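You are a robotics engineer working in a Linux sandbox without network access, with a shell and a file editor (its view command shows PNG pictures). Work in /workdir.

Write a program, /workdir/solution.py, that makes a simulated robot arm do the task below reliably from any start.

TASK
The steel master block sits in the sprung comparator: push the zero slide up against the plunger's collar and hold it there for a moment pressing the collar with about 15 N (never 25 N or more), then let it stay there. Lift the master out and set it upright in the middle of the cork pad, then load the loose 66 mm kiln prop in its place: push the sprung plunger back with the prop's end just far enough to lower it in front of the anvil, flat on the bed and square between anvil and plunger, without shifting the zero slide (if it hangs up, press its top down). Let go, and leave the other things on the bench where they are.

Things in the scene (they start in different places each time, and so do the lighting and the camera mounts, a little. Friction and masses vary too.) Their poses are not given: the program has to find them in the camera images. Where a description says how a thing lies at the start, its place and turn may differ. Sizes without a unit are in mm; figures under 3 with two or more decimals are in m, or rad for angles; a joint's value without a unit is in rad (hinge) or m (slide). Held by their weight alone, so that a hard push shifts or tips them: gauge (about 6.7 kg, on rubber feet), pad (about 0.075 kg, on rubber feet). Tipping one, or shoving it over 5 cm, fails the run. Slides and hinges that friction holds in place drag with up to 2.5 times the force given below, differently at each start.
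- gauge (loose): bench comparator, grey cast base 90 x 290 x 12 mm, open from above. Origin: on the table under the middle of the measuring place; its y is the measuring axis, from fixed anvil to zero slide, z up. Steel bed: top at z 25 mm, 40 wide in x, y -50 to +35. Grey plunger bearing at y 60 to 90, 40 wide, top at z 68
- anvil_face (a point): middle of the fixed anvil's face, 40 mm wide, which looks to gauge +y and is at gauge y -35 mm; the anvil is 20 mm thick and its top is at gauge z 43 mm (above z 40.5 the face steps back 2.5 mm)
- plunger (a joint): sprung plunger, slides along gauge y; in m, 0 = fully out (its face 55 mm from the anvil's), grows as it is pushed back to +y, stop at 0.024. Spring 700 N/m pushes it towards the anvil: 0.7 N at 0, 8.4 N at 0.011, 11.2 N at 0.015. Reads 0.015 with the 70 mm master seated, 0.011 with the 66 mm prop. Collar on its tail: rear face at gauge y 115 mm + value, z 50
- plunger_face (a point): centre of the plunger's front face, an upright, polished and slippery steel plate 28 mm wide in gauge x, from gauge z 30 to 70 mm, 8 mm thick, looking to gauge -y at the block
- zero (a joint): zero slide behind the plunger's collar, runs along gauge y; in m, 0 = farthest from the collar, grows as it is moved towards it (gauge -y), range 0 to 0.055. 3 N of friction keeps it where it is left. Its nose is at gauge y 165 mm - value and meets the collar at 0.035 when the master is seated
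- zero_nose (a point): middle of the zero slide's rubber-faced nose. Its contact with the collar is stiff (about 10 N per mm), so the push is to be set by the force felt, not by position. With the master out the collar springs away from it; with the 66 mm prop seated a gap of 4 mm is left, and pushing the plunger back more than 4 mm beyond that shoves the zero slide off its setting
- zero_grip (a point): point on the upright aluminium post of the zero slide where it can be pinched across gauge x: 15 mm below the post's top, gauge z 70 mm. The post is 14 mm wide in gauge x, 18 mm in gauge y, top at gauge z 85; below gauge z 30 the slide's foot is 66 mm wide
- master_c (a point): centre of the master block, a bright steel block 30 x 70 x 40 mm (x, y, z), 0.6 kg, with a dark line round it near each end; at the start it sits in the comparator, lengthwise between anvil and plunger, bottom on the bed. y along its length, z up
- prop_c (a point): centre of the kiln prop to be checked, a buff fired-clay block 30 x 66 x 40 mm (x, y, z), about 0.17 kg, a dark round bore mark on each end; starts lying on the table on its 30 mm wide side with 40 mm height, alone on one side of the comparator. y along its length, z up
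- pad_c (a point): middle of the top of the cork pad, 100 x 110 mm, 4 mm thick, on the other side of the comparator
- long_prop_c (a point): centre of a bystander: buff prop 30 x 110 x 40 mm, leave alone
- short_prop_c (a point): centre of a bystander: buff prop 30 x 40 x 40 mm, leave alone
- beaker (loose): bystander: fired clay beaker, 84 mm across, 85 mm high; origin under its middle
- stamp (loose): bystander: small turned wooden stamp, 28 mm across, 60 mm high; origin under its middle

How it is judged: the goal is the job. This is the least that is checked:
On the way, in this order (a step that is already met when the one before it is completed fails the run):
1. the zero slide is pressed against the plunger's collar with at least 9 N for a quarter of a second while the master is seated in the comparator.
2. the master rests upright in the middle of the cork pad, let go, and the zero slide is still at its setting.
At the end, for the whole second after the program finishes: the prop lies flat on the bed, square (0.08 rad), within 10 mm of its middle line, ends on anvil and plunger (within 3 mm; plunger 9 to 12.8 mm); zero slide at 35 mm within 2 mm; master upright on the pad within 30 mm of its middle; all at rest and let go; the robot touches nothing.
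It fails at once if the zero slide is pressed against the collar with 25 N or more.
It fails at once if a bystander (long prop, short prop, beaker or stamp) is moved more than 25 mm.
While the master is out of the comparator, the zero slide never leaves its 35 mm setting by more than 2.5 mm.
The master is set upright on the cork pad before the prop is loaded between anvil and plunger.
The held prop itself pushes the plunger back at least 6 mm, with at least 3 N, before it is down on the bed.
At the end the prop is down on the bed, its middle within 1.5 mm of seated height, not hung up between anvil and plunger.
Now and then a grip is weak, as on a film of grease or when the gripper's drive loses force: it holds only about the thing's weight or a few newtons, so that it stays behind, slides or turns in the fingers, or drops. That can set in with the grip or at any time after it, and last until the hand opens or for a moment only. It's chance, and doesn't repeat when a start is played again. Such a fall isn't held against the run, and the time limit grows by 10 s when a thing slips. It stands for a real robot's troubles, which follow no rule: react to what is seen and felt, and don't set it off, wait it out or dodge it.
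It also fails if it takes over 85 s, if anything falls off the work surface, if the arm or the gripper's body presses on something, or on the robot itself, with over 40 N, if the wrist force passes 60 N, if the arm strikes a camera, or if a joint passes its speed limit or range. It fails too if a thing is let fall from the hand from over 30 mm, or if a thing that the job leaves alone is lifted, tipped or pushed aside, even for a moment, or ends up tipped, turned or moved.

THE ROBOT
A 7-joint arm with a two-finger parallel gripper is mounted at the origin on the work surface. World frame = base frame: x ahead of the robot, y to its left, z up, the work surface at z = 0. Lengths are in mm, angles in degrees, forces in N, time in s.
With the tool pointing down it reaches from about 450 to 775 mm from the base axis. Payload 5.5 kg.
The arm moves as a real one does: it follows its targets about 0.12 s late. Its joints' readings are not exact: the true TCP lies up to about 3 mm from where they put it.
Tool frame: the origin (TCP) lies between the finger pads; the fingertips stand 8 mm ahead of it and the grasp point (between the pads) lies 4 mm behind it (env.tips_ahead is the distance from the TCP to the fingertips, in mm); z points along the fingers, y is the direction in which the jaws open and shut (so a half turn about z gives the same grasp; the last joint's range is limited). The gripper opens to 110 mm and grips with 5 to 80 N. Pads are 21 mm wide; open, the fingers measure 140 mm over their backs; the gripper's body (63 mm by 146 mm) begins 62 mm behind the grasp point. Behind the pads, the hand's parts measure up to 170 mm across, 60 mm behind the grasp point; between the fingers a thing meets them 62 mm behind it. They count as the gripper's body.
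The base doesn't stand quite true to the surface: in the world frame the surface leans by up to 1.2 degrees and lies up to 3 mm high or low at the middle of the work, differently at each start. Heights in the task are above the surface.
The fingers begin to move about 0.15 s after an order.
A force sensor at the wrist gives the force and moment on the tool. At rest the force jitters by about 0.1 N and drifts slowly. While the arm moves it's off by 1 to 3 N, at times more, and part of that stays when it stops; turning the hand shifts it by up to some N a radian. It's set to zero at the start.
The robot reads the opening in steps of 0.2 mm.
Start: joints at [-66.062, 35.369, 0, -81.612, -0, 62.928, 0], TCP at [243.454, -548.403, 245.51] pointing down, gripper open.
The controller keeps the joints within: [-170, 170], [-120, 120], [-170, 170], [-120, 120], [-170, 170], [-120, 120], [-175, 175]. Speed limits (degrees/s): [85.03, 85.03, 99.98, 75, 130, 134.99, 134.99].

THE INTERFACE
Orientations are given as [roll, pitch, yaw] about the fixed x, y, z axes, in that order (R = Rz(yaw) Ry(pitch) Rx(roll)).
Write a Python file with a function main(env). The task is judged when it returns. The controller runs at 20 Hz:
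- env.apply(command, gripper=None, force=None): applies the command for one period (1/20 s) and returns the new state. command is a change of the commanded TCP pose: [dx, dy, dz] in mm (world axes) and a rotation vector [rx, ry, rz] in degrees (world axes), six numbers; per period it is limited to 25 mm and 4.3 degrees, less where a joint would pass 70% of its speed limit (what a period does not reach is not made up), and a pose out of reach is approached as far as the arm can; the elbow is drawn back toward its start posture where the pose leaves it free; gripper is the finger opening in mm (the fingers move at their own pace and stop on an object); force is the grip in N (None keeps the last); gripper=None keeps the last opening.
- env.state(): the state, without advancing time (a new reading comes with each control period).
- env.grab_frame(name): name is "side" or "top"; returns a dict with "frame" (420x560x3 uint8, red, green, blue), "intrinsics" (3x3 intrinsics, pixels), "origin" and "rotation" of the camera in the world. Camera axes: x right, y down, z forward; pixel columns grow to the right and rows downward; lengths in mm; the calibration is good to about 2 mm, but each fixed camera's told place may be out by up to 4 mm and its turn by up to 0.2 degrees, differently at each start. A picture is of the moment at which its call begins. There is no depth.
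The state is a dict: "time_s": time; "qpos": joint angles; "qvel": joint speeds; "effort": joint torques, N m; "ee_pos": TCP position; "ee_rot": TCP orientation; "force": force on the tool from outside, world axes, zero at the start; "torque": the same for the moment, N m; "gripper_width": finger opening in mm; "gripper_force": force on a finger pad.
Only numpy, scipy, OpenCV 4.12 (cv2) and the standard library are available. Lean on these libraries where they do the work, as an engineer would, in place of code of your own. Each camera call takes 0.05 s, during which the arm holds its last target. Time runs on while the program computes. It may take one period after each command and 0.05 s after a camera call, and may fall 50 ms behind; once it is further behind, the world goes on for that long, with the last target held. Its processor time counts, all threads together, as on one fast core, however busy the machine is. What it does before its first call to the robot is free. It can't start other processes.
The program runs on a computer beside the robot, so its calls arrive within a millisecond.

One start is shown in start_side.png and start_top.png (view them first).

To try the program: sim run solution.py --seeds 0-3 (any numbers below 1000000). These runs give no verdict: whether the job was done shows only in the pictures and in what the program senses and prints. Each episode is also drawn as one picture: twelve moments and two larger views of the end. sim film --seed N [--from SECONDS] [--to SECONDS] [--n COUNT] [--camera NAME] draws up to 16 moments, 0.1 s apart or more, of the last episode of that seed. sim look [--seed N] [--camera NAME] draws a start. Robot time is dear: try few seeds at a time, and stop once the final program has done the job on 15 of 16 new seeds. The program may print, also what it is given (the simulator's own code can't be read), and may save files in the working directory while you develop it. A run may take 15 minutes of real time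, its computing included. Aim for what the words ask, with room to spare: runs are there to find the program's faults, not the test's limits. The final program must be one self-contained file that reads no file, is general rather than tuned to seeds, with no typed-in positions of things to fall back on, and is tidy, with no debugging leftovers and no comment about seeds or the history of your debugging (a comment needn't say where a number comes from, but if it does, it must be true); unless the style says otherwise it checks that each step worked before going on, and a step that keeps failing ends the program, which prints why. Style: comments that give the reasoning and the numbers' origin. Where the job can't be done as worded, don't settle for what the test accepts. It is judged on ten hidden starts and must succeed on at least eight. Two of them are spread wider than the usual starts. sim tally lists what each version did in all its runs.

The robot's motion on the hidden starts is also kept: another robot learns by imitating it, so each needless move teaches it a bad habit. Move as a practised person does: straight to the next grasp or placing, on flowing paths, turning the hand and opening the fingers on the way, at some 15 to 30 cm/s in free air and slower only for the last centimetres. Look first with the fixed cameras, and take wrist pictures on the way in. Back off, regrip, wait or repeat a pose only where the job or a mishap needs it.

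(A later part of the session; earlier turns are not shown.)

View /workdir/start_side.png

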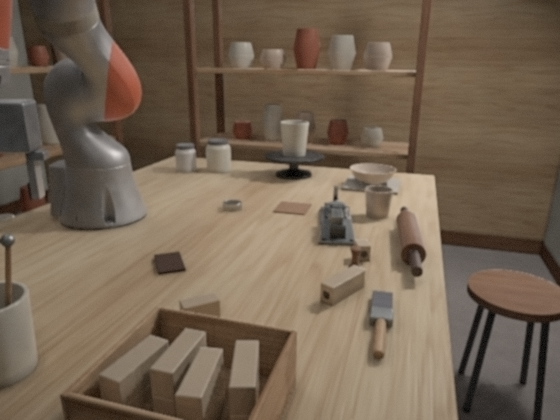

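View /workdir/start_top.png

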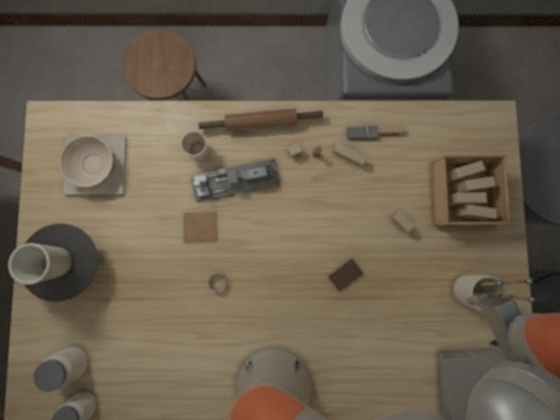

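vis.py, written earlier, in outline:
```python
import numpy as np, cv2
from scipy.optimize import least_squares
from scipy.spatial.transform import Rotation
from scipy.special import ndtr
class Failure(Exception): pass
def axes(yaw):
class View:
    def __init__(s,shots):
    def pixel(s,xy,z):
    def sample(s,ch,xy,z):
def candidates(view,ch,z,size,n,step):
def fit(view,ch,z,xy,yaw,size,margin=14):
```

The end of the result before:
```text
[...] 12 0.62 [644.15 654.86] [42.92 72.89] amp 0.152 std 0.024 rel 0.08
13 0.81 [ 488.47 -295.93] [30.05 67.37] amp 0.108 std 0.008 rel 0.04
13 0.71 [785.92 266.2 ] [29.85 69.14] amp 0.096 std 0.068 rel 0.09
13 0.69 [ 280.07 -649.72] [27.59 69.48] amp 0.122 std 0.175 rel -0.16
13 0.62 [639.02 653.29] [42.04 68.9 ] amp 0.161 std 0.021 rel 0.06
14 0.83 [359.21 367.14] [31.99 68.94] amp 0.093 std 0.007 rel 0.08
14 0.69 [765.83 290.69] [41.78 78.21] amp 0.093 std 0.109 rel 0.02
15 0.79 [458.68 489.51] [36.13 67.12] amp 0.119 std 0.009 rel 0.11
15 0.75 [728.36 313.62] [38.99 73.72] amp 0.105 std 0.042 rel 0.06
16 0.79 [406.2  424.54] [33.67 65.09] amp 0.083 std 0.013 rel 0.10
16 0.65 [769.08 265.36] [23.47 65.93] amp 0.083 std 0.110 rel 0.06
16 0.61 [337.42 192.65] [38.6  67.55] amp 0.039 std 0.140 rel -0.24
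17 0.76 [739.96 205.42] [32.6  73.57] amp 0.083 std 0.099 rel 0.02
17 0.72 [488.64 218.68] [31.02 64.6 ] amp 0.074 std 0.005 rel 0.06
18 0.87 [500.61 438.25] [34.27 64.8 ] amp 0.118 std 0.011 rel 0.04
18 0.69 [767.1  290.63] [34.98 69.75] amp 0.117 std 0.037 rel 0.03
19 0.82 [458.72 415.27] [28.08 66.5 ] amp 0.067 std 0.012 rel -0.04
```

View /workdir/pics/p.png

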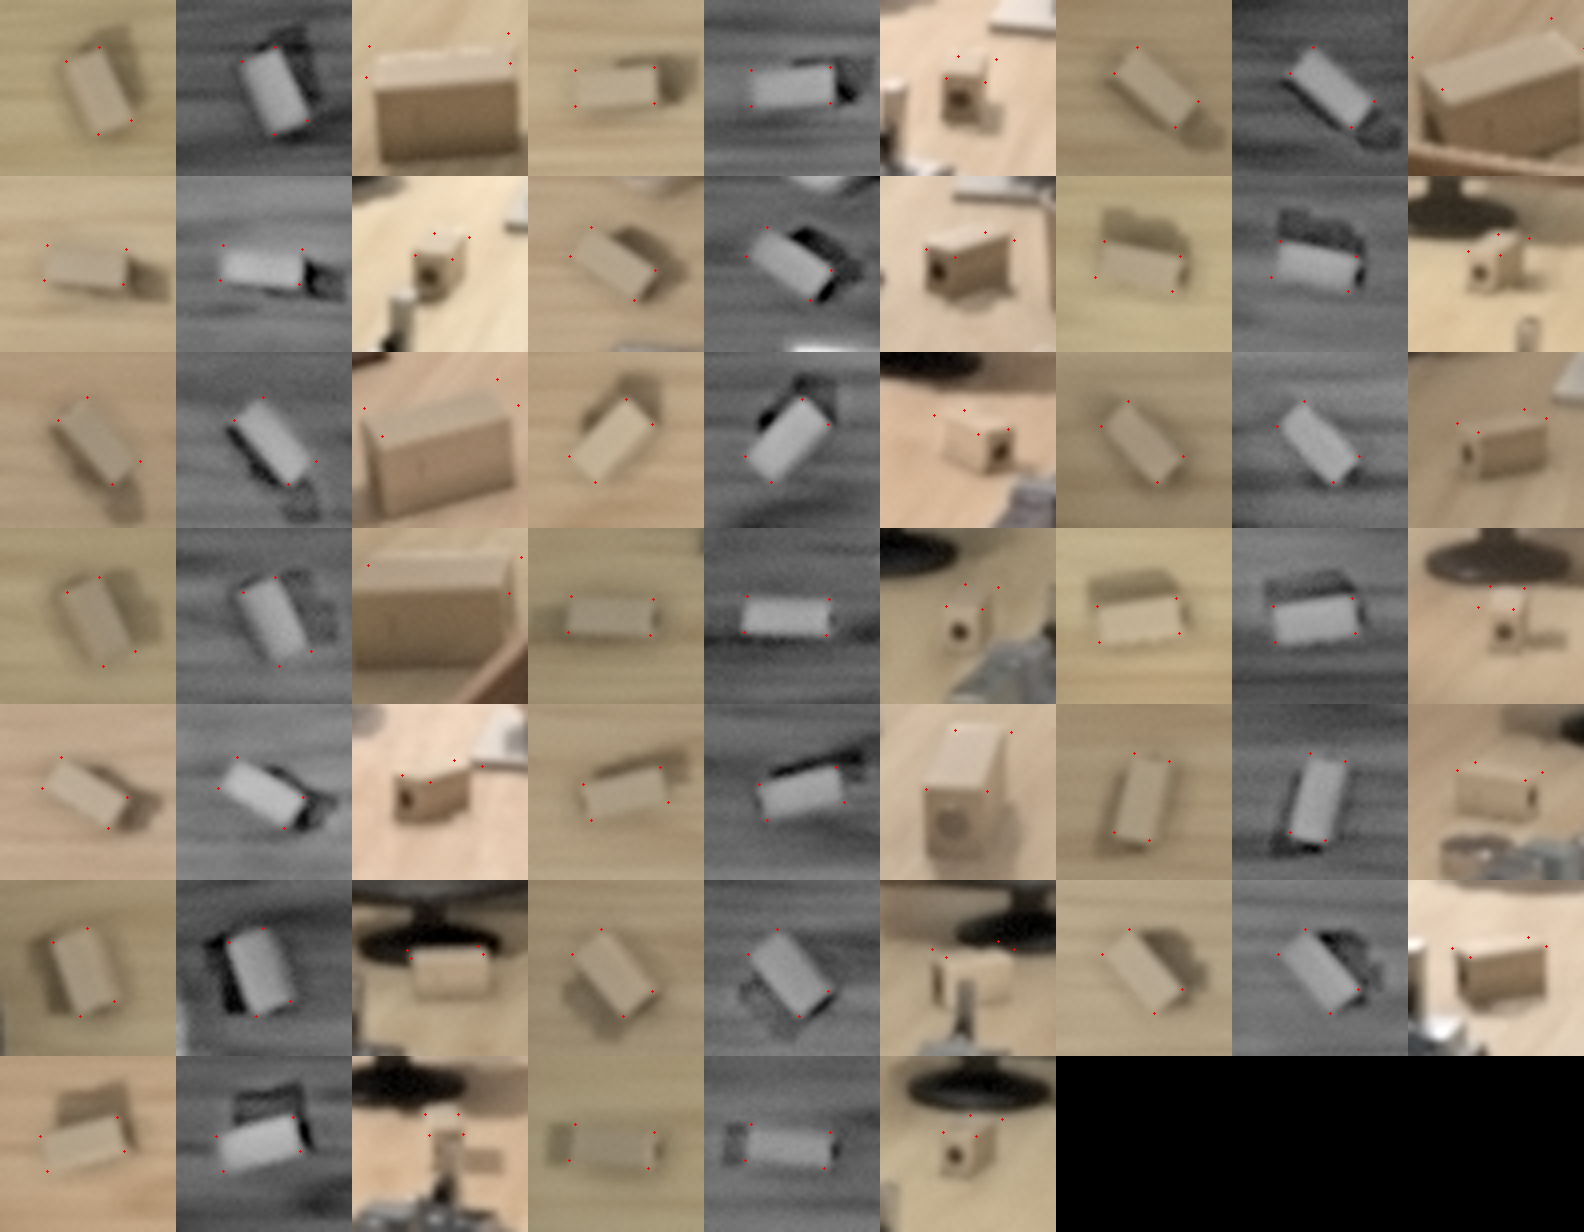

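```bash
cd /workdir; cat > exp1.py <<'E'
import sys; sys.path.insert(0,'/workdir')
import numpy as np, pickle, time
from vis import *
DT=.05
def down(yaw): return Rotation.from_euler('xyz',[np.pi,0,yaw])
class Arm:
    def __init__(s,env):
        s.env=env;s.s=env.state();s.p=s.s['ee_pos'].copy();s.R=Rotation.from_euler('xyz',s.s['ee_rot'],degrees=True);s.log=[];s.tag=''
    def step(s,p=None,R=None,width=None,force=None):
        p=s.p if p is None else np.array(p,float);R=s.R if R is None else R
        s.s=s.env.apply([*(p-s.p),*(R*s.R.inv()).as_rotvec(degrees=True)],gripper=width,force=force)
        s.p,s.R=p,R;s.log.append(dict(s.s,cmd=p,tag=s.tag))
    def wait(s,n,**k):
        for _ in range(n): s.step(**k)
    def F(s,n=4):
        f=[]
        for _ in range(n): s.step();f.append(s.s['force'])
        return np.mean(f,0)
    def go(s,p,R=None,v=250,until=None,const=False,**k):
        p0,R0=s.p,s.R;p=np.array(p,float);rv=((R or R0)*R0.inv()).as_rotvec()
        T=max(np.linalg.norm(p-p0)/v*(1 if const else 1.5),np.linalg.norm(rv)*1.5,.4);n=int(T/DT)+1
        for i in range(1,n+1):
            u=i/n;u=u if const else u*u*(3-2*u)
            s.step(p0+u*(p-p0),Rotation.from_rotvec(rv*u)*R0,**k)
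            if until and until(): return True
def main(env):
    v=View([env.grab_frame('top') for _ in range(3)])
    a=Arm(env)
    try: run(a,v)
    finally: pickle.dump(a.log,open('/workdir/data/log.pkl','wb'))
def run(a,v):
    xy,yaw,_=candidates(v,v.blue,8,(90,290),1,6)[0];p,_=fit(v,v.blue,8,xy,yaw,(90,290))
    gy=(p[2]+np.pi/2)%np.pi-np.pi/2;ex,ey=[np.append(e,0) for e in axes(gy)];ez=np.array([0,0,1.]);o=np.append(p[:2],0)-70*ey
    G=lambda x,y,z:o+x*ex+y*ey+z*ez
    xy,yaw,_=candidates(v,v.red,4,(100,110),1,15)[0];pad=fit(v,v.red,4,xy,yaw,(100,110))[0][:2]
    xy,yaw,_=candidates(v,v.blue,40,(30,66),1,15)[0];pr=fit(v,v.blue,40,xy,yaw,(30,66))[0]
    print(o,gy,pad,pr)
    a.frame=(o,ex,ey);a.log.append(a.frame)
    R=down(gy+np.pi/2)
    a.tag='fly';a.go(G(0,222,130),R,width=0,force=20);a.go(G(0,222,76));a.wait(4)
    f0=a.F();a.tag='push'
    a.go(G(0,180,76),v=25,const=True,until=lambda:(a.s['force']-f0)@ey>12)
    for i in range(100):
        f=(a.s['force']-f0)@ey
        a.step(a.p-ey*DT*np.clip(.3*(18-f),-5,5))
        if f>17:break
    a.wait(8);yc=(a.s['ee_pos']-o)@ey;print('contact',yc)
    a.tag='back';a.go(a.p+6*ey+30*ez);a.go(G(0,0,106),width=50);a.go(G(0,0,48));a.wait(4);f0=a.F()
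    a.tag='pinch'
    for w in np.arange(50,24,-1.5): a.step(width=w,force=40)
    a.wait(8);a.tag='lift'
    a.go(G(0,0,48+24),v=60);a.go(G(0,-17,48+30),v=60);a.go(G(0,-17,48+80));a.wait(6)
    a.tag='carry';a.go([*pad,128]);a.go([*pad,42]);a.wait(4);f0=a.F();a.tag='set'
    a.go([*pad,10],v=10,const=True,until=lambda:a.s['force'][2]-f0[2]>4);zp=a.s['ee_pos'][2];print('pad',zp)
    a.wait(6);a.tag='open';a.wait(10,width=56);a.go([*pad,128])
    py=pr[2]+np.pi/2;py=(py-np.pi/2+np.pi/2)%np.pi
    a.tag='toprop';a.go([*pr[:2],128],down(py));a.go([*pr[:2],27]);a.wait(3);a.tag='grasp';a.wait(14,width=20,force=40)
    a.go([*pr[:2],128]);a.tag='carry2';a.go(G(0,-24,128),R);a.go(G(0,-24,27+52));a.wait(4);f0=a.F();a.tag='plunge'
    a.go(G(0,10,79),v=10,const=True,until=lambda:-(a.s['force']-f0)@ey>8.4);a.wait(10);a.tag='lower'
    a.go(a.p-40*ez,v=12,const=True,until=lambda:a.s['force'][2]-f0[2]>6);a.wait(6);print('bed',a.s['ee_pos'][2])
    a.tag='rel';a.wait(10,width=56);a.go(a.p+80*ez)
E
sim run exp1.py --seeds 0
cat > plot.py <<'E'
import pickle,numpy as np,sys
np.set_printoptions(precision=1,suppress=True,linewidth=200,floatmode='fixed')
L=pickle.load(open('data/log.pkl','rb'));o,ex,ey=L[0];M=np.array([ex,ey,[0,0,1]])
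for i,s in enumerate(L[1:]):
    if s['tag'] in('fly','back','carry','toprop','carry2','open') and i%5: continue
    print('%.2f %s'%(s['time_s'],s['tag']),M@(s['cmd']-o),M@(s['ee_pos']-o),M@s['force'],'%.1f %.1f'%(s['gripper_width'],s['gripper_force']))
E
python3 plot.py > log.txt; wc log.txt; head -215 log.txt
```

```bash
cd /workdir; tail -n +216 log.txt; ls pics
```

```text
seed 0: stopped at 31.91 s: the force at the wrist passed 60 N (31.91 s, 0.16 s of it while the program computed)
  peaks (forces smoothed over 0.04 s; joint_speed as a share of its limit): {'wrist_N': 63.0, 'joint_speed': 0.33}
  printed:
    [ 590.60970938 -111.38277803    0.        ] -0.22037291269098702 [ 457.17849301 -298.40244887] [ 6.41613725e+02  2.76870065e+02  2.54131731e-02  3.14610469e+01
      6.84562091e+01 -3.44978146e-01  9.50565468e-02]
    contact 171.82867355074603
    pad 12.670534438395054
seed 0 drawn, picture: /workdir/pics/film_21_0.png
1 run
  330  5113 25547 log.txt
0.36 fly [-243.1 -502.1  245.5] [-243.2 -502.3  245.5] [ 0.1 -0.4  0.1] 110.6 0.0
0.61 fly [-240.3 -493.7  244.1] [-241.9 -498.3  244.8] [-0.5 -0.3  0.1] 65.1 0.0
0.86 fly [-233.8 -474.3  241.0] [-236.9 -483.5  242.5] [ 0.4 -1.2  0.1] 1.0 0.0
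1.11 fly [-224.1 -445.4  236.4] [-228.5 -458.6  238.5] [ 0.0 -0.1 -0.2] 0.5 0.0
1.36 fly [-211.6 -408.2  230.5] [-217.1 -424.8  233.1] [-0.3  0.8 -0.7] 0.5 0.0
1.61 fly [-196.8 -364.2  223.5] [-203.2 -383.5  226.6] [0.1 0.8 0.6] 0.5 0.0
1.86 fly [-180.2 -314.5  215.6] [-187.2 -336.2  219.0] [ 1.2 -1.0 -0.2] 0.5 0.0
2.11 fly [-162.1 -260.8  207.0] [-169.7 -284.0  210.7] [0.5 0.0 0.2] 0.5 0.0
2.36 fly [-143.1 -204.1  198.0] [-151.0 -228.5  201.8] [ 0.4  0.1 -0.4] 0.5 0.0
2.61 fly [-123.6 -146.0  188.7] [-131.7 -170.9  192.7] [ 1.1 -0.5 -0.4] 0.5 0.0
2.86 fly [-104.0  -87.8  179.4] [-112.1 -112.6  183.4] [ 1.4 -0.6  0.2] 0.5 0.0
3.11 fly [-84.9 -30.7 170.3] [-92.7 -55.0 174.2] [ 2.2  1.0 -0.1] 0.5 0.0
3.36 fly [-66.6  23.7 161.6] [-74.0   0.7 165.3] [ 1.8 -1.1 -0.5] 0.5 0.0
3.61 fly [-49.6  74.3 153.6] [-56.5  53.1 157.0] [ 1.7  0.1 -1.5] 0.5 0.0
3.86 fly [-34.4 119.6 146.3] [-40.5 100.8 149.4] [ 2.4 -0.2 -0.2] 0.5 0.0
4.11 fly [-21.4 158.2 140.2] [-26.6 142.4 142.7] [ 2.8 -0.4  0.2] 0.5 0.0
4.36 fly [-11.1 188.9 135.3] [-15.2 176.6 137.3] [ 2.3 -0.3 -0.7] 0.5 0.0
4.61 fly [ -3.9 210.3 131.9] [ -6.7 202.1 133.2] [ 2.4 -0.0 -0.1] 0.5 0.0
4.86 fly [ -0.3 221.0 130.2] [ -1.5 217.5 130.7] [ 2.7 -0.6 -0.4] 0.5 0.0
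5.11 fly [ -0.0 222.0 116.0] [  0.1 222.0 126.9] [ 1.9 -0.9  2.0] 0.5 0.0
5.36 fly [ -0.0 222.0  77.9] [  0.1 222.0  91.6] [ 2.4 -0.5 -0.8] 0.5 0.0
5.61 fly [ -0.0 222.0  76.0] [ -0.1 222.0  76.2] [ 2.5 -0.5 -0.1] 0.5 0.0
5.86 push [  0.0 220.8  76.0] [ -0.0 222.0  76.0] [ 2.5 -0.1 -0.1] 0.5 0.0
5.91 push [ -0.0 219.5  76.0] [ -0.0 221.6  76.0] [ 2.5 -0.2 -0.0] 0.5 0.0
5.96 push [  0.0 218.3  76.0] [ -0.0 220.7  76.0] [ 2.5 -0.3 -0.2] 0.5 0.0
6.01 push [ -0.0 217.1  76.0] [ -0.0 219.6  76.0] [ 2.4 -0.2  0.1] 0.5 0.0
6.06 push [  0.0 215.8  76.0] [ -0.0 218.4  76.0] [ 2.6 -0.4 -0.0] 0.5 0.0
6.11 push [  0.0 214.6  76.0] [ -0.0 217.2  76.0] [ 2.4 -0.5  0.1] 0.5 0.0
6.16 push [ -0.0 213.4  76.0] [ -0.0 216.0  76.0] [ 2.3 -0.5  0.0] 0.5 0.0
6.21 push [  0.0 212.1  76.0] [ -0.0 214.7  76.0] [ 2.3 -0.8 -0.0] 0.5 0.0
6.26 push [ -0.0 210.9  76.0] [  0.0 213.5  76.0] [ 2.2 -0.8 -0.0] 0.5 0.0
6.31 push [  0.0 209.6  76.0] [ -0.0 212.3  76.0] [ 2.1 -0.8 -0.2] 0.5 0.0
6.36 push [ -0.0 208.4  76.0] [ -0.0 211.0  76.0] [ 2.5 -0.6 -0.1] 0.5 0.0
6.41 push [ -0.0 207.2  76.0] [ -0.0 209.8  76.0] [ 2.5 -0.5 -0.1] 0.5 0.0
6.46 push [  0.0 205.9  76.0] [ -0.0 208.6  76.0] [ 2.4 -0.7 -0.2] 0.5 0.0
6.51 push [ -0.0 204.7  76.0] [ -0.0 207.3  76.0] [ 1.9 -1.0 -0.1] 0.5 0.0
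6.56 push [  0.0 203.5  76.0] [ -0.0 206.1  76.0] [ 2.1 -1.2 -0.3] 0.5 0.0
6.61 push [ -0.0 202.2  76.0] [ -0.0 204.9  76.0] [ 2.4 -0.5 -0.3] 0.5 0.0
6.66 push [ -0.0 201.0  76.0] [  0.0 203.6  76.0] [ 2.8 -0.3 -0.0] 0.5 0.0
6.71 push [  0.0 199.8  76.0] [ -0.0 202.4  76.0] [ 2.6 -0.4  0.0] 0.5 0.0
6.76 push [ -0.0 198.5  76.0] [  0.0 201.2  76.0] [ 2.3 -0.6  0.1] 0.5 0.0
6.81 push [  0.0 197.3  76.0] [  0.0 199.9  76.0] [ 2.6 -0.9 -0.2] 0.5 0.0
6.86 push [ -0.0 196.1  76.0] [ -0.0 198.7  76.0] [ 2.3 -0.6  0.1] 0.5 0.0
6.91 push [ -0.0 194.8  76.0] [  0.0 197.4  76.0] [ 2.0 -0.3  0.1] 0.5 0.0
6.96 push [  0.0 193.6  76.0] [ -0.0 196.2  76.0] [ 2.2 -0.7  0.1] 0.5 0.0
7.01 push [ -0.0 192.4  76.0] [  0.0 195.0  76.0] [ 2.4 -0.8  0.1] 0.5 0.0
7.06 push [  0.0 191.1  76.0] [  0.0 193.8  76.0] [ 2.4 -0.6  0.0] 0.5 0.0
7.11 push [ -0.0 189.9  76.0] [  0.0 192.5  76.0] [ 2.1 -0.3  0.1] 0.5 0.0
7.16 push [  0.0 188.6  76.0] [ -0.0 191.3  76.0] [ 2.5 -0.1  0.5] 0.5 0.0
7.21 push [ -0.0 187.4  76.0] [  0.0 190.2  76.0] [ 2.3  3.7 -0.2] 0.5 2.0
7.26 push [ -0.0 186.2  76.0] [ -0.0 189.1  76.0] [ 2.6  3.7 -1.2] 0.5 2.0
7.31 push [  0.0 184.9  76.0] [ -0.0 187.9  76.0] [ 3.1  3.5 -1.3] 0.5 2.0
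7.36 push [ -0.0 183.7  76.0] [  0.0 186.7  76.0] [ 3.2  3.3 -1.6] 0.5 2.0
7.41 push [  0.0 182.5  76.0] [  0.0 185.4  76.0] [ 2.9  3.5 -1.6] 0.5 2.0
7.46 push [ -0.0 181.2  76.0] [  0.0 184.2  76.0] [ 3.1  3.6 -1.9] 0.5 2.0
7.51 push [ -0.0 180.0  76.0] [  0.0 183.0  76.0] [ 3.3  3.7 -2.5] 0.5 2.0
7.56 push [  0.0 179.8  76.0] [  0.0 181.8  76.0] [ 3.8  3.3 -2.7] 0.5 2.0
7.61 push [  0.0 179.6  76.0] [  0.0 180.8  76.0] [ 3.6  3.0 -2.8] 0.5 1.9
7.66 push [ -0.0 179.4  76.0] [  0.0 180.3  76.0] [ 3.6  3.2 -2.8] 0.5 1.9
7.71 push [  0.0 179.2  76.0] [  0.0 180.0  76.0] [ 3.6  3.3 -2.8] 0.5 1.8
7.76 push [  0.0 178.9  76.0] [  0.0 179.7  76.0] [ 3.8  3.5 -2.9] 0.5 1.8
7.81 push [  0.0 178.7  76.0] [  0.0 179.5  76.0] [ 4.1  3.3 -3.2] 0.5 1.8
7.86 push [  0.0 178.5  76.0] [  0.0 179.3  76.0] [ 4.0  3.2 -2.9] 0.5 1.8
7.91 push [  0.0 178.3  76.0] [  0.0 179.0  76.0] [ 4.0  3.3 -3.0] 0.5 1.8
7.96 push [  0.0 178.1  76.0] [  0.0 178.8  76.0] [ 4.0  3.2 -3.1] 0.5 1.8
8.01 push [  0.0 177.9  76.0] [  0.1 178.6  76.0] [ 4.1  3.1 -3.0] 0.5 1.8
8.06 push [ -0.0 177.7  76.0] [  0.1 178.4  76.0] [ 4.3  3.3 -3.3] 0.5 1.8
8.11 push [ -0.0 177.5  76.0] [  0.1 178.2  76.0] [ 4.4  3.3 -3.2] 0.5 1.8
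8.16 push [ -0.0 177.2  76.0] [  0.0 178.0  76.0] [ 4.2  3.2 -3.3] 0.5 1.8
8.21 push [ -0.0 177.0  76.0] [  0.1 177.8  76.0] [ 4.1  3.3 -3.0] 0.5 1.8
8.26 push [ -0.0 176.8  76.0] [  0.1 177.6  76.0] [ 4.6  3.3 -3.2] 0.5 1.8
8.31 push [ -0.0 176.6  76.0] [  0.1 177.4  76.0] [ 4.1  3.1 -3.3] 0.5 1.8
8.36 push [ -0.0 176.4  76.0] [  0.1 177.1  76.0] [ 4.3  2.8 -3.3] 0.5 1.8
8.41 push [ -0.0 176.2  76.0] [  0.1 176.9  76.0] [ 4.1  3.0 -3.3] 0.5 1.8
8.46 push [ -0.0 176.0  76.0] [  0.1 176.7  76.0] [ 4.3  3.3 -3.4] 0.5 1.8
8.51 push [ -0.0 175.7  76.0] [  0.1 176.5  76.0] [ 4.2  3.4 -3.6] 0.5 1.8
8.56 push [ -0.0 175.5  76.0] [  0.1 176.3  76.0] [ 4.5  3.3 -3.5] 0.5 1.8
8.61 push [ -0.0 175.3  76.0] [  0.1 176.1  76.0] [ 4.3  3.0 -3.7] 0.5 1.8
8.66 push [ -0.0 175.1  76.0] [  0.1 175.9  76.0] [ 4.3  2.9 -3.9] 0.5 1.8
8.71 push [ -0.0 174.9  76.0] [  0.1 175.6  76.0] [ 4.5  2.9 -3.6] 0.5 1.8
8.76 push [ -0.0 174.7  76.0] [  0.1 175.4  76.0] [ 4.6  3.4 -3.7] 0.5 1.8
8.81 push [ -0.0 174.5  76.0] [  0.1 175.2  76.0] [ 4.4  3.1 -3.5] 0.5 1.8
8.86 push [ -0.0 174.2  76.0] [  0.1 175.0  76.0] [ 4.4  3.1 -4.0] 0.5 1.8
8.91 push [ -0.0 174.0  76.0] [  0.1 174.8  76.0] [ 4.4  3.0 -3.7] 0.5 1.8
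8.96 push [ -0.0 173.8  76.0] [  0.1 174.6  76.0] [ 4.6  3.1 -3.7] 0.5 1.8
9.01 push [ -0.0 173.6  76.0] [  0.1 174.4  76.0] [ 4.3  3.1 -3.5] 0.5 1.8
9.06 push [ -0.0 173.4  76.0] [  0.1 174.1  76.0] [ 4.2  3.0 -3.7] 0.5 1.8
9.11 push [ -0.0 173.2  76.0] [  0.1 173.9  76.0] [ 4.2  2.9 -3.7] 0.5 1.8
9.16 push [ -0.0 172.9  76.0] [  0.1 173.7  76.0] [ 4.5  3.2 -3.7] 0.5 1.8
9.21 push [ -0.0 172.7  76.0] [  0.1 173.5  76.0] [ 4.1  2.8 -3.7] 0.5 1.8
9.26 push [ -0.0 172.5  76.0] [  0.1 173.3  76.0] [ 4.2  3.0 -3.6] 0.5 1.8
9.31 push [  0.0 172.3  76.0] [  0.1 173.1  76.0] [ 4.4  2.8 -3.6] 0.5 1.8
9.36 push [ -0.0 172.1  76.0] [  0.1 172.8  76.0] [ 4.3  3.4 -3.5] 0.5 1.8
9.41 push [ -0.0 171.9  76.0] [  0.1 172.6  76.0] [ 4.2  3.2 -3.5] 0.5 1.8
9.46 push [ -0.0 171.7  76.0] [  0.1 172.4  76.0] [ 4.4  3.1 -3.6] 0.5 1.8
9.51 push [  0.0 171.4  76.0] [  0.1 172.2  76.0] [ 4.5  5.3 -4.2] 0.5 2.9
9.56 push [  0.0 171.3  76.0] [  0.1 172.2  76.0] [ 4.7  7.0 -4.3] 0.5 3.6
9.61 push [  0.0 171.1  76.0] [  0.1 172.1  76.0] [ 4.8  8.3 -4.7] 0.5 4.5
9.66 push [  0.0 171.0  76.0] [  0.1 172.1  76.0] [ 4.8  9.5 -5.0] 0.5 5.2
9.71 push [  0.0 170.8  76.0] [  0.1 172.0  76.0] [ 4.8 11.0 -5.4] 0.5 5.8
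9.76 push [  0.0 170.8  76.0] [  0.1 172.0  76.0] [ 4.8 11.9 -5.2] 0.5 6.3
9.81 push [  0.0 170.7  76.0] [  0.1 171.9  76.0] [ 4.8 12.8 -5.5] 0.5 6.8
9.86 push [  0.0 170.6  76.0] [  0.1 171.9  76.0] [ 4.5 13.6 -5.7] 0.5 7.1
9.91 push [  0.0 170.5  76.0] [  0.1 171.9  76.0] [ 4.8 14.2 -5.7] 0.5 7.5
9.96 push [  0.0 170.5  76.0] [  0.0 171.9  76.0] [ 5.0 14.8 -5.6] 0.5 7.7
10.01 push [  0.0 170.5  76.0] [  0.0 171.9  76.0] [ 5.0 15.3 -5.8] 0.5 8.0
10.06 push [  0.0 170.4  76.0] [  0.1 171.9  76.0] [ 5.2 16.0 -5.9] 0.5 8.2
10.11 push [  0.0 170.4  76.0] [  0.0 171.8  76.0] [ 4.7 16.0 -5.8] 0.5 8.3
10.16 push [  0.0 170.4  76.0] [  0.1 171.8  76.0] [ 5.0 16.3 -5.8] 0.5 8.4
10.21 push [  0.0 170.4  76.0] [  0.1 171.8  76.0] [ 5.0 16.5 -6.1] 0.5 8.5
10.26 push [  0.0 170.3  76.0] [  0.1 171.8  76.0] [ 4.8 16.6 -6.0] 0.5 8.6
10.31 push [  0.0 170.3  76.0] [  0.1 171.8  76.0] [ 5.0 16.5 -6.2] 0.5 8.7
10.36 push [  0.0 170.3  76.0] [  0.1 171.8  76.0] [ 5.1 16.6 -6.0] 0.5 8.7
10.41 push [  0.0 170.3  76.0] [  0.0 171.8  76.0] [ 4.9 16.7 -6.1] 0.5 8.7
10.46 push [  0.0 170.3  76.0] [  0.0 171.8  76.0] [ 5.0 16.7 -5.9] 0.5 8.7
10.51 push [  0.0 170.3  76.0] [  0.1 171.8  76.0] [ 5.0 16.9 -6.0] 0.5 8.7
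10.56 push [  0.0 170.3  76.0] [  0.0 171.8  76.0] [ 4.8 16.8 -5.9] 0.5 8.7
10.61 push [  0.0 170.3  76.0] [  0.1 171.8  76.0] [ 4.9 16.7 -6.2] 0.5 8.7
10.66 push [  0.0 170.3  76.0] [  0.0 171.8  76.0] [ 5.3 16.7 -6.0] 0.5 8.7
10.86 back [  0.0 172.8  88.5] [ -0.4 172.1  79.9] [ 2.1  6.4 -9.2] 0.5 3.7
11.11 back [  0.0 176.3 106.0] [  0.1 175.4 101.1] [ 2.4 -0.9  0.7] 0.5 0.0
11.36 back [  0.0 153.2 106.0] [ -0.0 167.0 105.9] [2.2 0.6 0.1] 26.4 0.0
11.61 back [  0.0 100.2 106.0] [  0.1 124.3 106.0] [ 2.0 -0.6  0.1] 49.9 0.0
11.86 back [  0.0  42.2 106.0] [  0.2  66.1 106.0] [ 1.7 -1.8  0.5] 50.1 0.0
12.11 back [ -0.0   4.1 106.0] [  0.1  17.1 106.0] [ 2.7 -2.2 -0.2] 50.1 0.0
12.36 back [ 0.0  0.0 91.0] [  0.2   0.3 102.6] [ 2.8 -0.5  2.0] 50.1 0.0
12.61 back [ 0.0  0.0 50.0] [ 0.1  0.0 64.8] [ 1.9  0.1 -1.2] 50.1 0.0
12.86 back [ 0.0  0.0 48.0] [-0.1  0.0 48.2] [ 2.5 -0.7 -0.3] 50.1 0.0
13.11 pinch [ 0.0  0.0 48.0] [-0.0  0.0 48.0] [ 2.6 -0.6 -0.1] 50.1 0.0
13.16 pinch [ 0.0  0.0 48.0] [-0.0 -0.0 48.0] [ 2.6 -0.8  0.1] 50.1 0.0
13.21 pinch [ 0.0  0.0 48.0] [-0.0  0.0 48.0] [ 2.6 -0.7  0.1] 50.1 0.0
13.26 pinch [ 0.0  0.0 48.0] [-0.0  0.0 48.0] [ 2.7 -0.7  0.1] 50.1 0.0
13.31 pinch [ 0.0  0.0 48.0] [-0.0  0.0 48.0] [ 2.6 -0.6  0.1] 49.1 0.0
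13.36 pinch [ 0.0  0.0 48.0] [-0.0  0.0 48.0] [ 2.4 -0.5  0.0] 47.7 0.0
13.41 pinch [ 0.0  0.0 48.0] [-0.0  0.0 48.0] [ 2.6 -0.9 -0.0] 46.2 0.0
13.46 pinch [ 0.0  0.0 48.0] [-0.0  0.0 48.0] [ 2.5 -0.6 -0.0] 44.8 0.0
13.51 pinch [ 0.0  0.0 48.0] [-0.0  0.0 48.0] [ 2.6 -0.6  0.1] 43.3 0.0
13.56 pinch [ 0.0  0.0 48.0] [-0.0 -0.0 48.0] [ 2.5 -0.8  0.2] 41.9 0.0
13.61 pinch [ 0.0  0.0 48.0] [-0.0 -0.0 48.0] [ 2.6 -0.5  0.2] 40.4 0.0
13.66 pinch [ 0.0  0.0 48.0] [-0.0  0.0 48.0] [ 2.8 -0.7  0.1] 38.7 0.0
13.71 pinch [ 0.0  0.0 48.0] [-0.0 -0.0 48.0] [ 2.6 -0.7  0.2] 37.3 0.0
13.76 pinch [ 0.0  0.0 48.0] [-0.0 -0.0 48.0] [ 2.5 -0.6  0.0] 35.8 0.0
13.81 pinch [ 0.0  0.0 48.0] [ 0.0  0.0 48.0] [ 2.3 -0.7  0.1] 34.4 0.0
13.86 pinch [ 0.0  0.0 48.0] [-0.0  0.0 48.0] [ 2.4 -0.9  0.0] 32.9 0.0
13.91 pinch [ 0.0  0.0 48.0] [ 0.3  0.0 48.1] [ 8.5 -0.6 -2.8] 31.5 2.9
13.96 pinch [ 0.0  0.0 48.0] [ 0.5  0.0 48.1] [ 7.8 -0.7 -3.1] 30.0 19.5
14.01 pinch [ 0.0  0.0 48.0] [ 0.5  0.0 48.1] [ 7.9 -0.5 -2.6] 29.8 40.0
14.06 pinch [ 0.0  0.0 48.0] [ 0.5  0.0 48.1] [ 8.1 -0.5 -2.6] 29.8 40.0
14.11 pinch [ 0.0  0.0 48.0] [ 0.4  0.0 48.1] [ 8.0 -0.5 -2.5] 29.8 40.0
14.16 pinch [ 0.0  0.0 48.0] [ 0.4  0.0 48.1] [ 7.6 -0.5 -1.9] 29.8 40.0
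14.21 pinch [ 0.0  0.0 48.0] [ 0.4  0.0 48.1] [ 7.5 -0.6 -1.8] 29.8 40.0
14.26 pinch [ 0.0  0.0 48.0] [ 0.4  0.0 48.1] [ 7.4 -0.6 -2.0] 29.8 40.0
14.31 pinch [ 0.0  0.0 48.0] [ 0.4  0.0 48.1] [ 7.5 -0.6 -2.0] 29.8 40.0
14.36 pinch [ 0.0  0.0 48.0] [ 0.4  0.0 48.1] [ 7.3 -0.6 -2.1] 29.8 40.0
14.41 lift [ 0.0  0.0 48.4] [ 0.4  0.0 48.1] [ 7.5 -0.4 -2.8] 29.8 40.0
14.46 lift [ 0.0  0.0 49.5] [ 0.4  0.0 48.2] [ 8.3 -0.7 -4.6] 29.8 40.0
14.51 lift [ 0.0  0.0 51.2] [ 0.4  0.0 48.8] [ 8.5 -0.4 -4.2] 29.8 40.0
14.56 lift [ 0.0  0.0 53.4] [ 0.4  0.0 49.8] [ 8.6 -0.8 -4.6] 29.8 40.0
14.61 lift [ 0.0  0.0 55.9] [ 0.4 -0.0 51.4] [ 8.6 -0.9 -4.4] 29.8 40.0
14.66 lift [ 0.0  0.0 58.6] [ 0.4 -0.0 53.5] [ 7.8 -0.8 -4.7] 29.8 40.0
14.71 lift [ 0.0  0.0 61.4] [ 0.4  0.0 55.8] [ 7.8 -0.7 -4.3] 29.8 40.0
14.76 lift [ 0.0  0.0 64.1] [ 0.4 -0.0 58.4] [ 7.5 -0.7 -4.1] 29.8 40.0
14.81 lift [ 0.0  0.0 66.6] [ 0.3  0.0 61.1] [ 7.4 -0.2 -3.5] 29.8 40.0
14.86 lift [ 0.0  0.0 68.8] [ 0.3  0.0 63.7] [ 6.4 -1.0 -4.2] 29.8 40.0
14.91 lift [ 0.0  0.0 70.5] [ 0.3 -0.0 66.1] [ 6.1 -1.0 -4.1] 29.8 40.0
14.96 lift [ 0.0  0.0 71.6] [ 0.3 -0.0 68.2] [ 5.8 -0.6 -3.3] 29.5 40.0
15.01 lift [ 0.0  0.0 72.0] [ 0.3  0.0 69.9] [ 5.5 -0.9 -3.5] 29.5 40.0
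15.06 lift [ 0.0 -0.5 72.2] [ 0.3 -0.0 71.0] [ 5.6 -0.2 -3.4] 29.5 40.0
15.11 lift [ 0.0 -1.8 72.6] [ 0.2 -0.2 71.7] [ 5.8  0.9 -3.7] 29.3 40.0
15.16 lift [ 0.0 -3.7 73.3] [ 0.2 -0.7 72.1] [ 5.6  2.6 -3.1] 29.3 40.0
15.21 lift [ 0.0 -6.0 74.1] [ 0.2 -1.8 72.7] [ 5.8  2.9 -2.3] 29.3 40.0
15.26 lift [ 0.0 -8.5 75.0] [ 0.2 -3.5 73.3] [ 5.9  3.1 -2.3] 29.0 40.0
15.31 lift [  0.0 -11.0  75.9] [ 0.3 -5.6 74.1] [ 5.7  3.0 -2.2] 28.8 40.0
15.36 lift [  0.0 -13.3  76.7] [ 0.3 -8.0 75.0] [ 6.5  2.7 -2.2] 28.3 40.0
15.41 lift [ -0.0 -15.2  77.4] [  0.5 -10.5  75.9] [ 6.9 -1.0  0.7] 26.1 2.2
15.46 lift [ -0.0 -16.5  77.8] [  0.4 -12.8  76.7] [ 7.0 -0.3  0.6] 25.2 2.2
15.51 lift [  0.0 -17.0  78.0] [  0.3 -14.7  77.3] [ 2.2 -1.4  0.0] 24.7 0.0
15.56 lift [  0.0 -17.0  79.7] [  0.1 -15.9  77.7] [ 2.4 -1.8 -0.5] 24.7 0.0
15.61 lift [  0.0 -17.0  84.3] [ -0.1 -16.6  78.5] [ 2.7 -1.1 -1.7] 24.4 0.0
15.66 lift [  0.0 -17.0  91.0] [ -0.2 -16.8  80.8] [ 3.2 -0.9 -2.7] 24.4 0.0
15.71 lift [  0.0 -17.0  98.9] [ -0.2 -16.9  85.1] [ 2.9 -0.5 -1.2] 24.4 0.0
15.76 lift [  0.0 -17.0 107.1] [ -0.2 -17.0  91.2] [ 3.3 -0.4 -1.5] 24.4 0.0
15.81 lift [  0.0 -17.0 115.0] [ -0.1 -17.0  98.4] [ 2.4 -0.8 -0.2] 24.4 0.0
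15.86 lift [  0.0 -17.0 121.7] [  0.0 -17.0 106.1] [ 2.8 -0.2 -0.2] 24.4 0.0
15.91 lift [  0.0 -17.0 126.3] [  0.1 -17.0 113.5] [2.8 0.1 0.5] 24.4 0.0
15.96 lift [  0.0 -17.0 128.0] [  0.2 -17.0 119.8] [ 2.6 -0.4  1.6] 24.4 0.0
16.01 lift [  0.0 -17.0 128.0] [  0.2 -17.0 124.1] [ 2.2 -0.6  2.6] 24.4 0.0
16.06 lift [  0.0 -17.0 128.0] [  0.2 -17.0 126.5] [ 3.0 -0.8  1.2] 24.4 0.0
16.11 lift [  0.0 -17.0 128.0] [  0.2 -17.0 127.4] [ 2.4 -0.7  0.4] 24.4 0.0
16.16 lift [  0.0 -17.0 128.0] [  0.1 -17.0 127.8] [ 2.4 -0.5  0.0] 24.4 0.0
16.21 lift [  0.0 -17.0 128.0] [  0.0 -17.0 127.9] [ 2.3 -0.8 -0.2] 24.4 0.0
16.26 lift [  0.0 -17.0 128.0] [  0.0 -17.0 128.0] [ 2.5 -0.5 -0.1] 24.4 0.0
16.36 carry [ -1.5 -20.3 128.0] [ -0.1 -17.3 128.0] [3.0 0.2 0.0] 24.4 0.0
16.61 carry [-15.9 -51.7 128.0] [ -8.6 -35.7 128.0] [ 3.1  0.5 -0.3] 24.4 0.0
16.86 carry [ -39.5 -103.1  128.0] [-28.8 -80.3 128.0] [ 3.4 -0.6  0.2] 24.4 0.0
17.11 carry [ -64.6 -157.8  128.0] [ -54.0 -135.2  128.0] [ 2.3 -0.4  1.5] 24.4 0.0
17.36 carry [ -83.6 -199.3  128.0] [ -76.4 -183.8  128.0] [ 1.7 -2.1 -0.4] 24.4 0.0
17.61 carry [ -89.3 -211.7  126.0] [ -88.3 -209.6  127.9] [ 1.6 -1.2  0.5] 24.4 0.0
17.86 carry [ -89.3 -211.7   79.2] [ -89.0 -211.8  102.4] [2.7 0.1 0.9] 24.4 0.0
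18.11 carry [ -89.3 -211.7   42.0] [ -89.4 -211.6   52.1] [ 2.1 -0.6 -2.9] 24.4 0.0
18.36 carry [ -89.3 -211.7   42.0] [ -89.4 -211.6   42.1] [ 2.5 -0.7  0.2] 24.4 0.0
18.56 set [ -89.3 -211.7   41.5] [ -89.3 -211.7   42.0] [ 2.3 -0.9  0.3] 24.4 0.0
18.61 set [ -89.3 -211.7   41.0] [ -89.3 -211.7   41.8] [ 2.3 -0.9  0.2] 24.4 0.0
18.66 set [ -89.3 -211.7   40.5] [ -89.3 -211.7   41.5] [ 2.6 -0.7 -0.2] 24.4 0.0
18.71 set [ -89.3 -211.7   40.0] [ -89.3 -211.7   41.0] [ 2.4 -0.5  0.3] 24.4 0.0
18.76 set [ -89.3 -211.7   39.5] [ -89.3 -211.7   40.6] [ 2.3 -0.7  0.2] 24.4 0.0
18.81 set [ -89.3 -211.7   39.0] [ -89.3 -211.7   40.1] [ 2.6 -0.3  0.2] 24.4 0.0
18.86 set [ -89.3 -211.7   38.6] [ -89.3 -211.7   39.6] [ 2.4 -0.3  0.1] 24.4 0.0
18.91 set [ -89.3 -211.7   38.1] [ -89.3 -211.7   39.1] [ 2.8 -0.7 -0.0] 24.4 0.0
18.96 set [ -89.3 -211.7   37.6] [ -89.3 -211.7   38.6] [ 2.6 -0.7  0.1] 24.4 0.0
19.01 set [ -89.3 -211.7   37.1] [ -89.3 -211.7   38.1] [ 2.4 -0.9 -0.3] 24.4 0.0
19.06 set [ -89.3 -211.7   36.6] [ -89.3 -211.7   37.6] [ 2.4 -0.9  0.2] 24.4 0.0
19.11 set [ -89.3 -211.7   36.1] [ -89.3 -211.7   37.1] [ 2.6 -0.9  0.2] 24.4 0.0
19.16 set [ -89.3 -211.7   35.6] [ -89.3 -211.7   36.6] [ 2.3 -0.7  0.2] 24.4 0.0
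19.21 set [ -89.3 -211.7   35.1] [ -89.3 -211.7   36.2] [ 2.3 -0.6  0.0] 24.4 0.0
```

```text
19.26 set [ -89.3 -211.7   34.6] [ -89.3 -211.7   35.7] [ 2.2 -0.5 -0.1] 24.4 0.0
19.31 set [ -89.3 -211.7   34.1] [ -89.3 -211.7   35.2] [ 2.3 -0.7 -0.0] 24.4 0.0
19.36 set [ -89.3 -211.7   33.6] [ -89.3 -211.7   34.7] [ 2.1 -0.9 -0.6] 24.4 0.0
19.41 set [ -89.3 -211.7   33.1] [ -89.3 -211.7   34.2] [ 2.3 -0.7 -0.0] 24.4 0.0
19.46 set [ -89.3 -211.7   32.6] [ -89.3 -211.7   33.7] [ 2.2 -0.6  0.1] 24.4 0.0
19.51 set [ -89.3 -211.7   32.2] [ -89.3 -211.7   33.2] [ 2.6 -0.8  0.1] 24.4 0.0
19.56 set [ -89.3 -211.7   31.7] [ -89.3 -211.7   32.7] [ 2.7 -0.6  0.2] 24.4 0.0
19.61 set [ -89.3 -211.7   31.2] [ -89.3 -211.7   32.2] [ 2.6 -0.2 -0.2] 24.4 0.0
19.66 set [ -89.3 -211.7   30.7] [ -89.3 -211.7   31.7] [ 2.2 -0.2  0.2] 24.4 0.0
19.71 set [ -89.3 -211.7   30.2] [ -89.3 -211.7   31.2] [ 2.3 -0.6  0.4] 24.4 0.0
19.76 set [ -89.3 -211.7   29.7] [ -89.3 -211.7   30.7] [ 2.4 -0.6 -0.1] 24.4 0.0
19.81 set [ -89.3 -211.7   29.2] [ -89.3 -211.7   30.3] [ 2.7 -0.5 -0.0] 24.4 0.0
19.86 set [ -89.3 -211.7   28.7] [ -89.3 -211.7   29.8] [ 2.5 -0.7  0.1] 24.4 0.0
19.91 set [ -89.3 -211.7   28.2] [ -89.3 -211.7   29.3] [ 2.4 -0.7  0.1] 24.4 0.0
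19.96 set [ -89.3 -211.7   27.7] [ -89.3 -211.7   28.8] [ 2.4 -0.6  0.5] 24.4 0.0
20.01 set [ -89.3 -211.7   27.2] [ -89.3 -211.7   28.3] [ 2.3 -0.5 -0.1] 24.4 0.0
20.06 set [ -89.3 -211.7   26.7] [ -89.3 -211.7   27.8] [ 2.7 -0.6  0.1] 24.4 0.0
20.11 set [ -89.3 -211.7   26.2] [ -89.3 -211.7   27.3] [ 2.9 -0.7  0.1] 24.4 0.0
20.16 set [ -89.3 -211.7   25.8] [ -89.3 -211.7   26.8] [ 2.6 -0.6  0.1] 24.4 0.0
20.21 set [ -89.3 -211.7   25.3] [ -89.3 -211.7   26.3] [ 2.3 -0.5  0.1] 24.4 0.0
20.26 set [ -89.3 -211.7   24.8] [ -89.3 -211.7   25.8] [ 2.6 -0.5  0.2] 24.4 0.0
20.31 set [ -89.3 -211.7   24.3] [ -89.3 -211.7   25.3] [ 2.3 -0.3 -0.0] 24.4 0.0
20.36 set [ -89.3 -211.7   23.8] [ -89.3 -211.7   24.8] [ 2.2 -0.6 -0.0] 24.4 0.0
20.41 set [ -89.3 -211.7   23.3] [ -89.3 -211.7   24.3] [ 2.3 -0.4  0.2] 24.4 0.0
20.46 set [ -89.3 -211.7   22.8] [ -89.3 -211.7   23.9] [ 2.5 -0.6 -0.1] 24.4 0.0
20.51 set [ -89.3 -211.7   22.3] [ -89.3 -211.7   23.4] [ 2.6 -0.6 -0.1] 24.4 0.0
20.56 set [ -89.3 -211.7   21.8] [ -89.3 -211.7   22.9] [ 2.7 -0.6  0.1] 24.4 0.0
20.61 set [ -89.3 -211.7   21.3] [ -89.3 -211.7   22.4] [ 2.7 -0.5  0.1] 24.4 0.0
20.66 set [ -89.3 -211.7   20.8] [ -89.3 -211.7   21.9] [ 2.6 -0.6 -0.3] 24.4 0.0
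20.71 set [ -89.3 -211.7   20.3] [ -89.3 -211.7   21.4] [ 2.6 -0.4 -0.3] 24.4 0.0
20.76 set [ -89.3 -211.7   19.8] [ -89.3 -211.7   20.9] [ 2.6 -0.6 -0.1] 24.4 0.0
20.81 set [ -89.3 -211.7   19.4] [ -89.3 -211.7   20.4] [ 2.2 -0.7  0.0] 24.4 0.0
20.86 set [ -89.3 -211.7   18.9] [ -89.3 -211.7   19.9] [ 2.6 -0.8  0.3] 24.4 0.0
20.91 set [ -89.3 -211.7   18.4] [ -89.3 -211.7   19.4] [ 2.4 -0.6 -0.1] 24.4 0.0
20.96 set [ -89.3 -211.7   17.9] [ -89.3 -211.7   18.9] [ 2.6 -0.6  0.1] 24.4 0.0
21.01 set [ -89.3 -211.7   17.4] [ -89.3 -211.7   18.4] [ 2.1 -0.5  0.0] 24.4 0.0
21.06 set [ -89.3 -211.7   16.9] [ -89.3 -211.7   17.9] [ 2.4 -0.8  0.2] 24.4 0.0
21.11 set [ -89.3 -211.7   16.4] [ -89.3 -211.7   17.4] [ 2.7 -0.7  0.4] 24.4 0.0
21.16 set [ -89.3 -211.7   15.9] [ -89.3 -211.7   17.0] [ 2.5 -0.7  0.1] 24.4 0.0
21.21 set [ -89.3 -211.7   15.4] [ -89.3 -211.7   16.5] [ 2.4 -0.7  0.2] 24.4 0.0
21.26 set [ -89.3 -211.7   14.9] [ -89.3 -211.7   16.0] [ 2.7 -0.7  0.3] 24.4 0.0
21.31 set [ -89.3 -211.7   14.4] [ -89.3 -211.7   15.5] [ 2.1 -0.6 -0.2] 24.4 0.0
21.36 set [ -89.3 -211.7   13.9] [ -89.3 -211.7   15.0] [ 2.4 -0.5  0.4] 24.4 0.0
21.41 set [ -89.3 -211.7   13.4] [ -89.3 -211.7   14.5] [ 2.1 -0.1  0.5] 24.4 0.0
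21.46 set [ -89.3 -211.7   13.0] [ -89.3 -211.7   14.0] [ 2.3 -0.2 -0.2] 24.4 0.0
21.51 set [ -89.3 -211.7   12.5] [ -89.3 -211.7   13.5] [ 2.2 -0.3 -0.2] 24.4 0.0
21.56 set [ -89.3 -211.7   12.0] [ -89.3 -211.7   13.0] [ 2.3 -0.4  0.2] 24.4 0.1
21.61 set [ -89.3 -211.7   11.5] [ -89.3 -211.7   12.7] [-3.1  1.4 23.6] 24.4 12.0
21.66 set [ -89.3 -211.7   11.5] [ -89.3 -211.7   12.5] [-7.2  3.0 39.8] 24.4 20.0
21.71 set [ -89.3 -211.7   11.5] [ -89.2 -211.7   12.4] [-9.2  3.7 46.2] 24.4 23.2
21.76 set [ -89.3 -211.7   11.5] [ -89.2 -211.7   12.4] [-10.0   4.1  48.4] 24.4 24.2
21.81 set [ -89.3 -211.7   11.5] [ -89.2 -211.7   12.4] [-10.3   4.1  49.1] 24.4 24.5
21.86 set [ -89.3 -211.7   11.5] [ -89.2 -211.7   12.4] [-10.3   4.0  49.3] 24.4 24.6
21.91 set [ -89.3 -211.7   11.5] [ -89.2 -211.7   12.4] [-10.4   4.2  49.3] 24.4 24.7
22.11 open [ -89.3 -211.7   11.5] [ -88.7 -211.9   12.5] [ 3.3  0.1 37.3] 33.4 18.6
22.36 open [ -89.3 -211.7   11.5] [ -87.2 -212.1   12.6] [18.5 -0.6 24.1] 55.7 12.0
22.61 open [ -89.3 -211.7   34.6] [ -89.5 -211.6   19.1] [ 1.1 -0.9 -2.0] 55.9 0.0
22.86 open [ -89.3 -211.7   94.0] [ -89.2 -211.7   68.4] [ 3.4  0.3 -0.7] 55.9 0.0
23.11 open [ -89.3 -211.7  128.0] [ -89.0 -211.8  119.1] [ 1.8 -0.4  2.7] 55.9 0.0
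23.36 toprop [ -88.6 -203.6  128.0] [ -89.0 -208.5  127.9] [ 2.5 -1.1  0.1] 55.9 0.0
23.61 toprop [ -86.5 -180.9  128.0] [ -87.5 -191.8  128.0] [ 2.6 -1.1 -0.3] 55.9 0.0
23.86 toprop [ -83.4 -145.9  128.0] [ -84.8 -161.8  128.0] [ 2.6 -0.6  0.1] 55.9 0.0
24.11 toprop [ -79.3 -100.9  128.0] [ -81.0 -120.9  128.0] [2.3 0.1 0.1] 55.9 0.0
24.36 toprop [-74.6 -48.3 128.0] [-76.5 -71.3 128.0] [ 1.2 -0.9  0.2] 55.9 0.0
24.61 toprop [-69.4   9.7 128.0] [-71.4 -15.5 128.0] [ 3.0 -0.6  0.7] 55.9 0.0
24.86 toprop [-63.9  70.6 128.0] [-66.0  44.4 128.0] [ 2.7 -0.0 -0.2] 55.9 0.0
25.11 toprop [-58.3 132.3 128.0] [-60.4 106.0 128.0] [ 1.9 -0.4 -1.0] 55.9 0.0
25.36 toprop [-52.9 192.4 128.0] [-54.9 167.0 128.0] [ 1.1 -0.6  0.5] 55.9 0.0
25.61 toprop [-47.9 248.5 128.0] [-49.8 225.0 128.0] [ 2.4 -0.7 -0.5] 55.9 0.0
25.86 toprop [-43.4 298.3 128.0] [-45.0 277.7 128.0] [2.0 0.2 0.2] 55.9 0.0
26.11 toprop [-39.6 339.6 128.0] [-41.0 322.9 128.0] [ 2.4 -0.4  0.6] 55.9 0.0
26.36 toprop [-36.9 369.9 128.0] [-37.9 358.1 128.0] [ 1.7 -0.6  0.0] 55.9 0.0
26.61 toprop [-35.4 387.0 128.0] [-35.9 381.1 128.0] [1.5 0.5 0.4] 55.9 0.0
26.86 toprop [-35.1 390.0 121.6] [-35.1 389.7 127.3] [ 1.1 -0.1  1.7] 55.9 0.0
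27.11 toprop [-35.1 390.0  71.7] [-34.9 390.2  95.3] [2.5 0.7 0.6] 55.9 0.0
27.36 toprop [-35.1 390.0  28.7] [-35.2 390.0  42.9] [ 1.1  0.0 -2.2] 55.9 0.0
27.61 grasp [-35.1 390.0  27.0] [-35.2 390.0  27.2] [ 1.4 -0.1  0.0] 55.9 0.0
27.66 grasp [-35.1 390.0  27.0] [-35.1 390.0  27.1] [1.5 0.1 0.1] 55.9 0.0
27.71 grasp [-35.1 390.0  27.0] [-35.1 390.0  27.0] [ 1.2 -0.1  0.3] 55.9 0.0
27.76 grasp [-35.1 390.0  27.0] [-35.1 390.0  27.0] [ 1.4  0.1 -0.1] 46.9 0.0
27.81 grasp [-35.1 390.0  27.0] [-35.2 390.0  27.0] [ 2.6  1.8 -0.0] 31.5 0.0
27.86 grasp [-35.1 390.0  27.0] [-35.1 390.0  27.0] [ 1.3 -0.2  0.0] 29.8 39.8
27.91 grasp [-35.1 390.0  27.0] [-35.1 390.0  27.0] [ 1.3 -0.3  0.1] 29.8 39.8
27.96 grasp [-35.1 390.0  27.0] [-35.1 390.0  27.0] [ 1.2 -0.2 -0.0] 29.8 39.8
28.01 grasp [-35.1 390.0  27.0] [-35.1 390.0  27.0] [ 1.3 -0.5  0.2] 29.8 39.8
28.06 grasp [-35.1 390.0  27.0] [-35.1 390.0  27.0] [ 1.5 -0.0  0.3] 29.8 39.8
28.11 grasp [-35.1 390.0  27.0] [-35.1 390.0  27.0] [ 1.2 -0.2 -0.0] 29.8 39.8
28.16 grasp [-35.1 390.0  27.0] [-35.1 390.0  27.0] [ 1.2 -0.1  0.1] 29.8 39.8
28.21 grasp [-35.1 390.0  27.0] [-35.1 390.0  27.0] [1.4 0.1 0.1] 29.8 39.8
28.26 grasp [-35.1 390.0  27.0] [-35.1 390.0  27.0] [ 1.1  0.1 -0.1] 29.8 39.8
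28.31 grasp [-35.1 390.0  28.7] [-35.1 390.0  27.0] [ 1.5 -0.1 -2.0] 29.8 39.8
28.36 grasp [-35.1 390.0  33.4] [-35.2 389.9  27.6] [ 1.4  0.1 -3.2] 29.8 39.8
28.41 grasp [-35.1 390.0  40.7] [-35.3 389.9  29.8] [ 1.3 -0.6 -3.9] 29.8 39.8
28.46 grasp [-35.1 390.0  49.8] [-35.4 389.8  34.3] [ 0.8 -0.7 -4.4] 29.8 39.8
28.51 grasp [-35.1 390.0  60.3] [-35.4 389.8  41.0] [ 0.9 -1.1 -3.9] 29.8 39.8
28.56 grasp [-35.1 390.0  71.7] [-35.3 389.9  49.6] [ 1.2 -0.8 -3.7] 29.8 39.8
28.61 grasp [-35.1 390.0  83.3] [-35.2 389.9  59.6] [ 1.8 -0.6 -3.4] 29.8 39.8
28.66 grasp [-35.1 390.0  94.7] [-35.1 390.0  70.5] [ 1.7 -0.5 -1.3] 29.8 39.8
28.71 grasp [-35.1 390.0 105.2] [-35.1 390.0  81.8] [ 1.5  0.3 -1.4] 29.8 39.8
28.76 grasp [-35.1 390.0 114.3] [-35.0 390.1  92.8] [ 1.2 -0.2 -0.7] 29.8 39.8
28.81 grasp [-35.1 390.0 121.6] [-35.0 390.1 103.1] [ 1.7 -0.7  0.1] 29.8 39.8
28.86 grasp [-35.1 390.0 126.3] [-34.9 390.1 112.1] [ 1.3 -0.4  0.7] 29.8 39.8
28.91 grasp [-35.1 390.0 128.0] [-34.9 390.2 119.2] [ 1.5 -0.2  0.9] 29.8 39.8
29.11 carry2 [-34.5 382.5 128.0] [-35.0 387.7 127.7] [ 1.4  0.8 -1.3] 29.8 39.8
29.36 carry2 [-32.1 354.6 128.0] [-33.3 368.2 127.9] [ 1.4  0.3 -1.3] 29.8 39.8
29.61 carry2 [-28.4 310.8 128.0] [-30.0 330.7 127.9] [ 0.9  1.6 -2.6] 29.8 39.8
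29.86 carry2 [-23.7 256.1 128.0] [-25.7 280.2 127.9] [ 1.8  1.0 -1.9] 29.8 39.8
30.11 carry2 [-18.6 195.4 128.0] [-20.6 221.5 127.9] [ 1.2 -0.6 -1.1] 29.8 39.8
30.36 carry2 [-13.4 133.7 128.0] [-15.4 159.8 128.0] [ 2.2 -0.7 -2.5] 29.8 39.8
30.61 carry2 [ -8.5  76.1 128.0] [-10.4 100.0 127.9] [ 2.1 -1.2 -1.9] 29.8 39.8
30.86 carry2 [ -4.3  27.3 128.0] [ -5.9  47.0 127.9] [ 1.5 -0.6 -1.5] 29.8 39.8
31.11 carry2 [ -1.4  -7.5 128.0] [ -2.5   5.7 127.9] [ 2.3 -1.6 -1.8] 29.8 39.8
31.36 carry2 [ -0.0 -23.5 128.0] [ -0.5 -18.8 127.9] [ 2.3 -1.4 -1.6] 29.8 39.8
31.61 carry2 [ -0.0 -24.0 107.6] [  0.2 -23.9 121.0] [ 2.4 -0.6  0.7] 29.8 39.8
31.86 carry2 [ -0.0 -24.0  79.0] [ -0.0 -24.0  87.1] [ 0.4  0.4 27.9] 29.8 39.7
avg.png
film_21_0.png
look_1.png
m_side0.png
m_side1.png
m_top0.png
m_top1.png
p.png
z2.png
zs.png
zt.png
```

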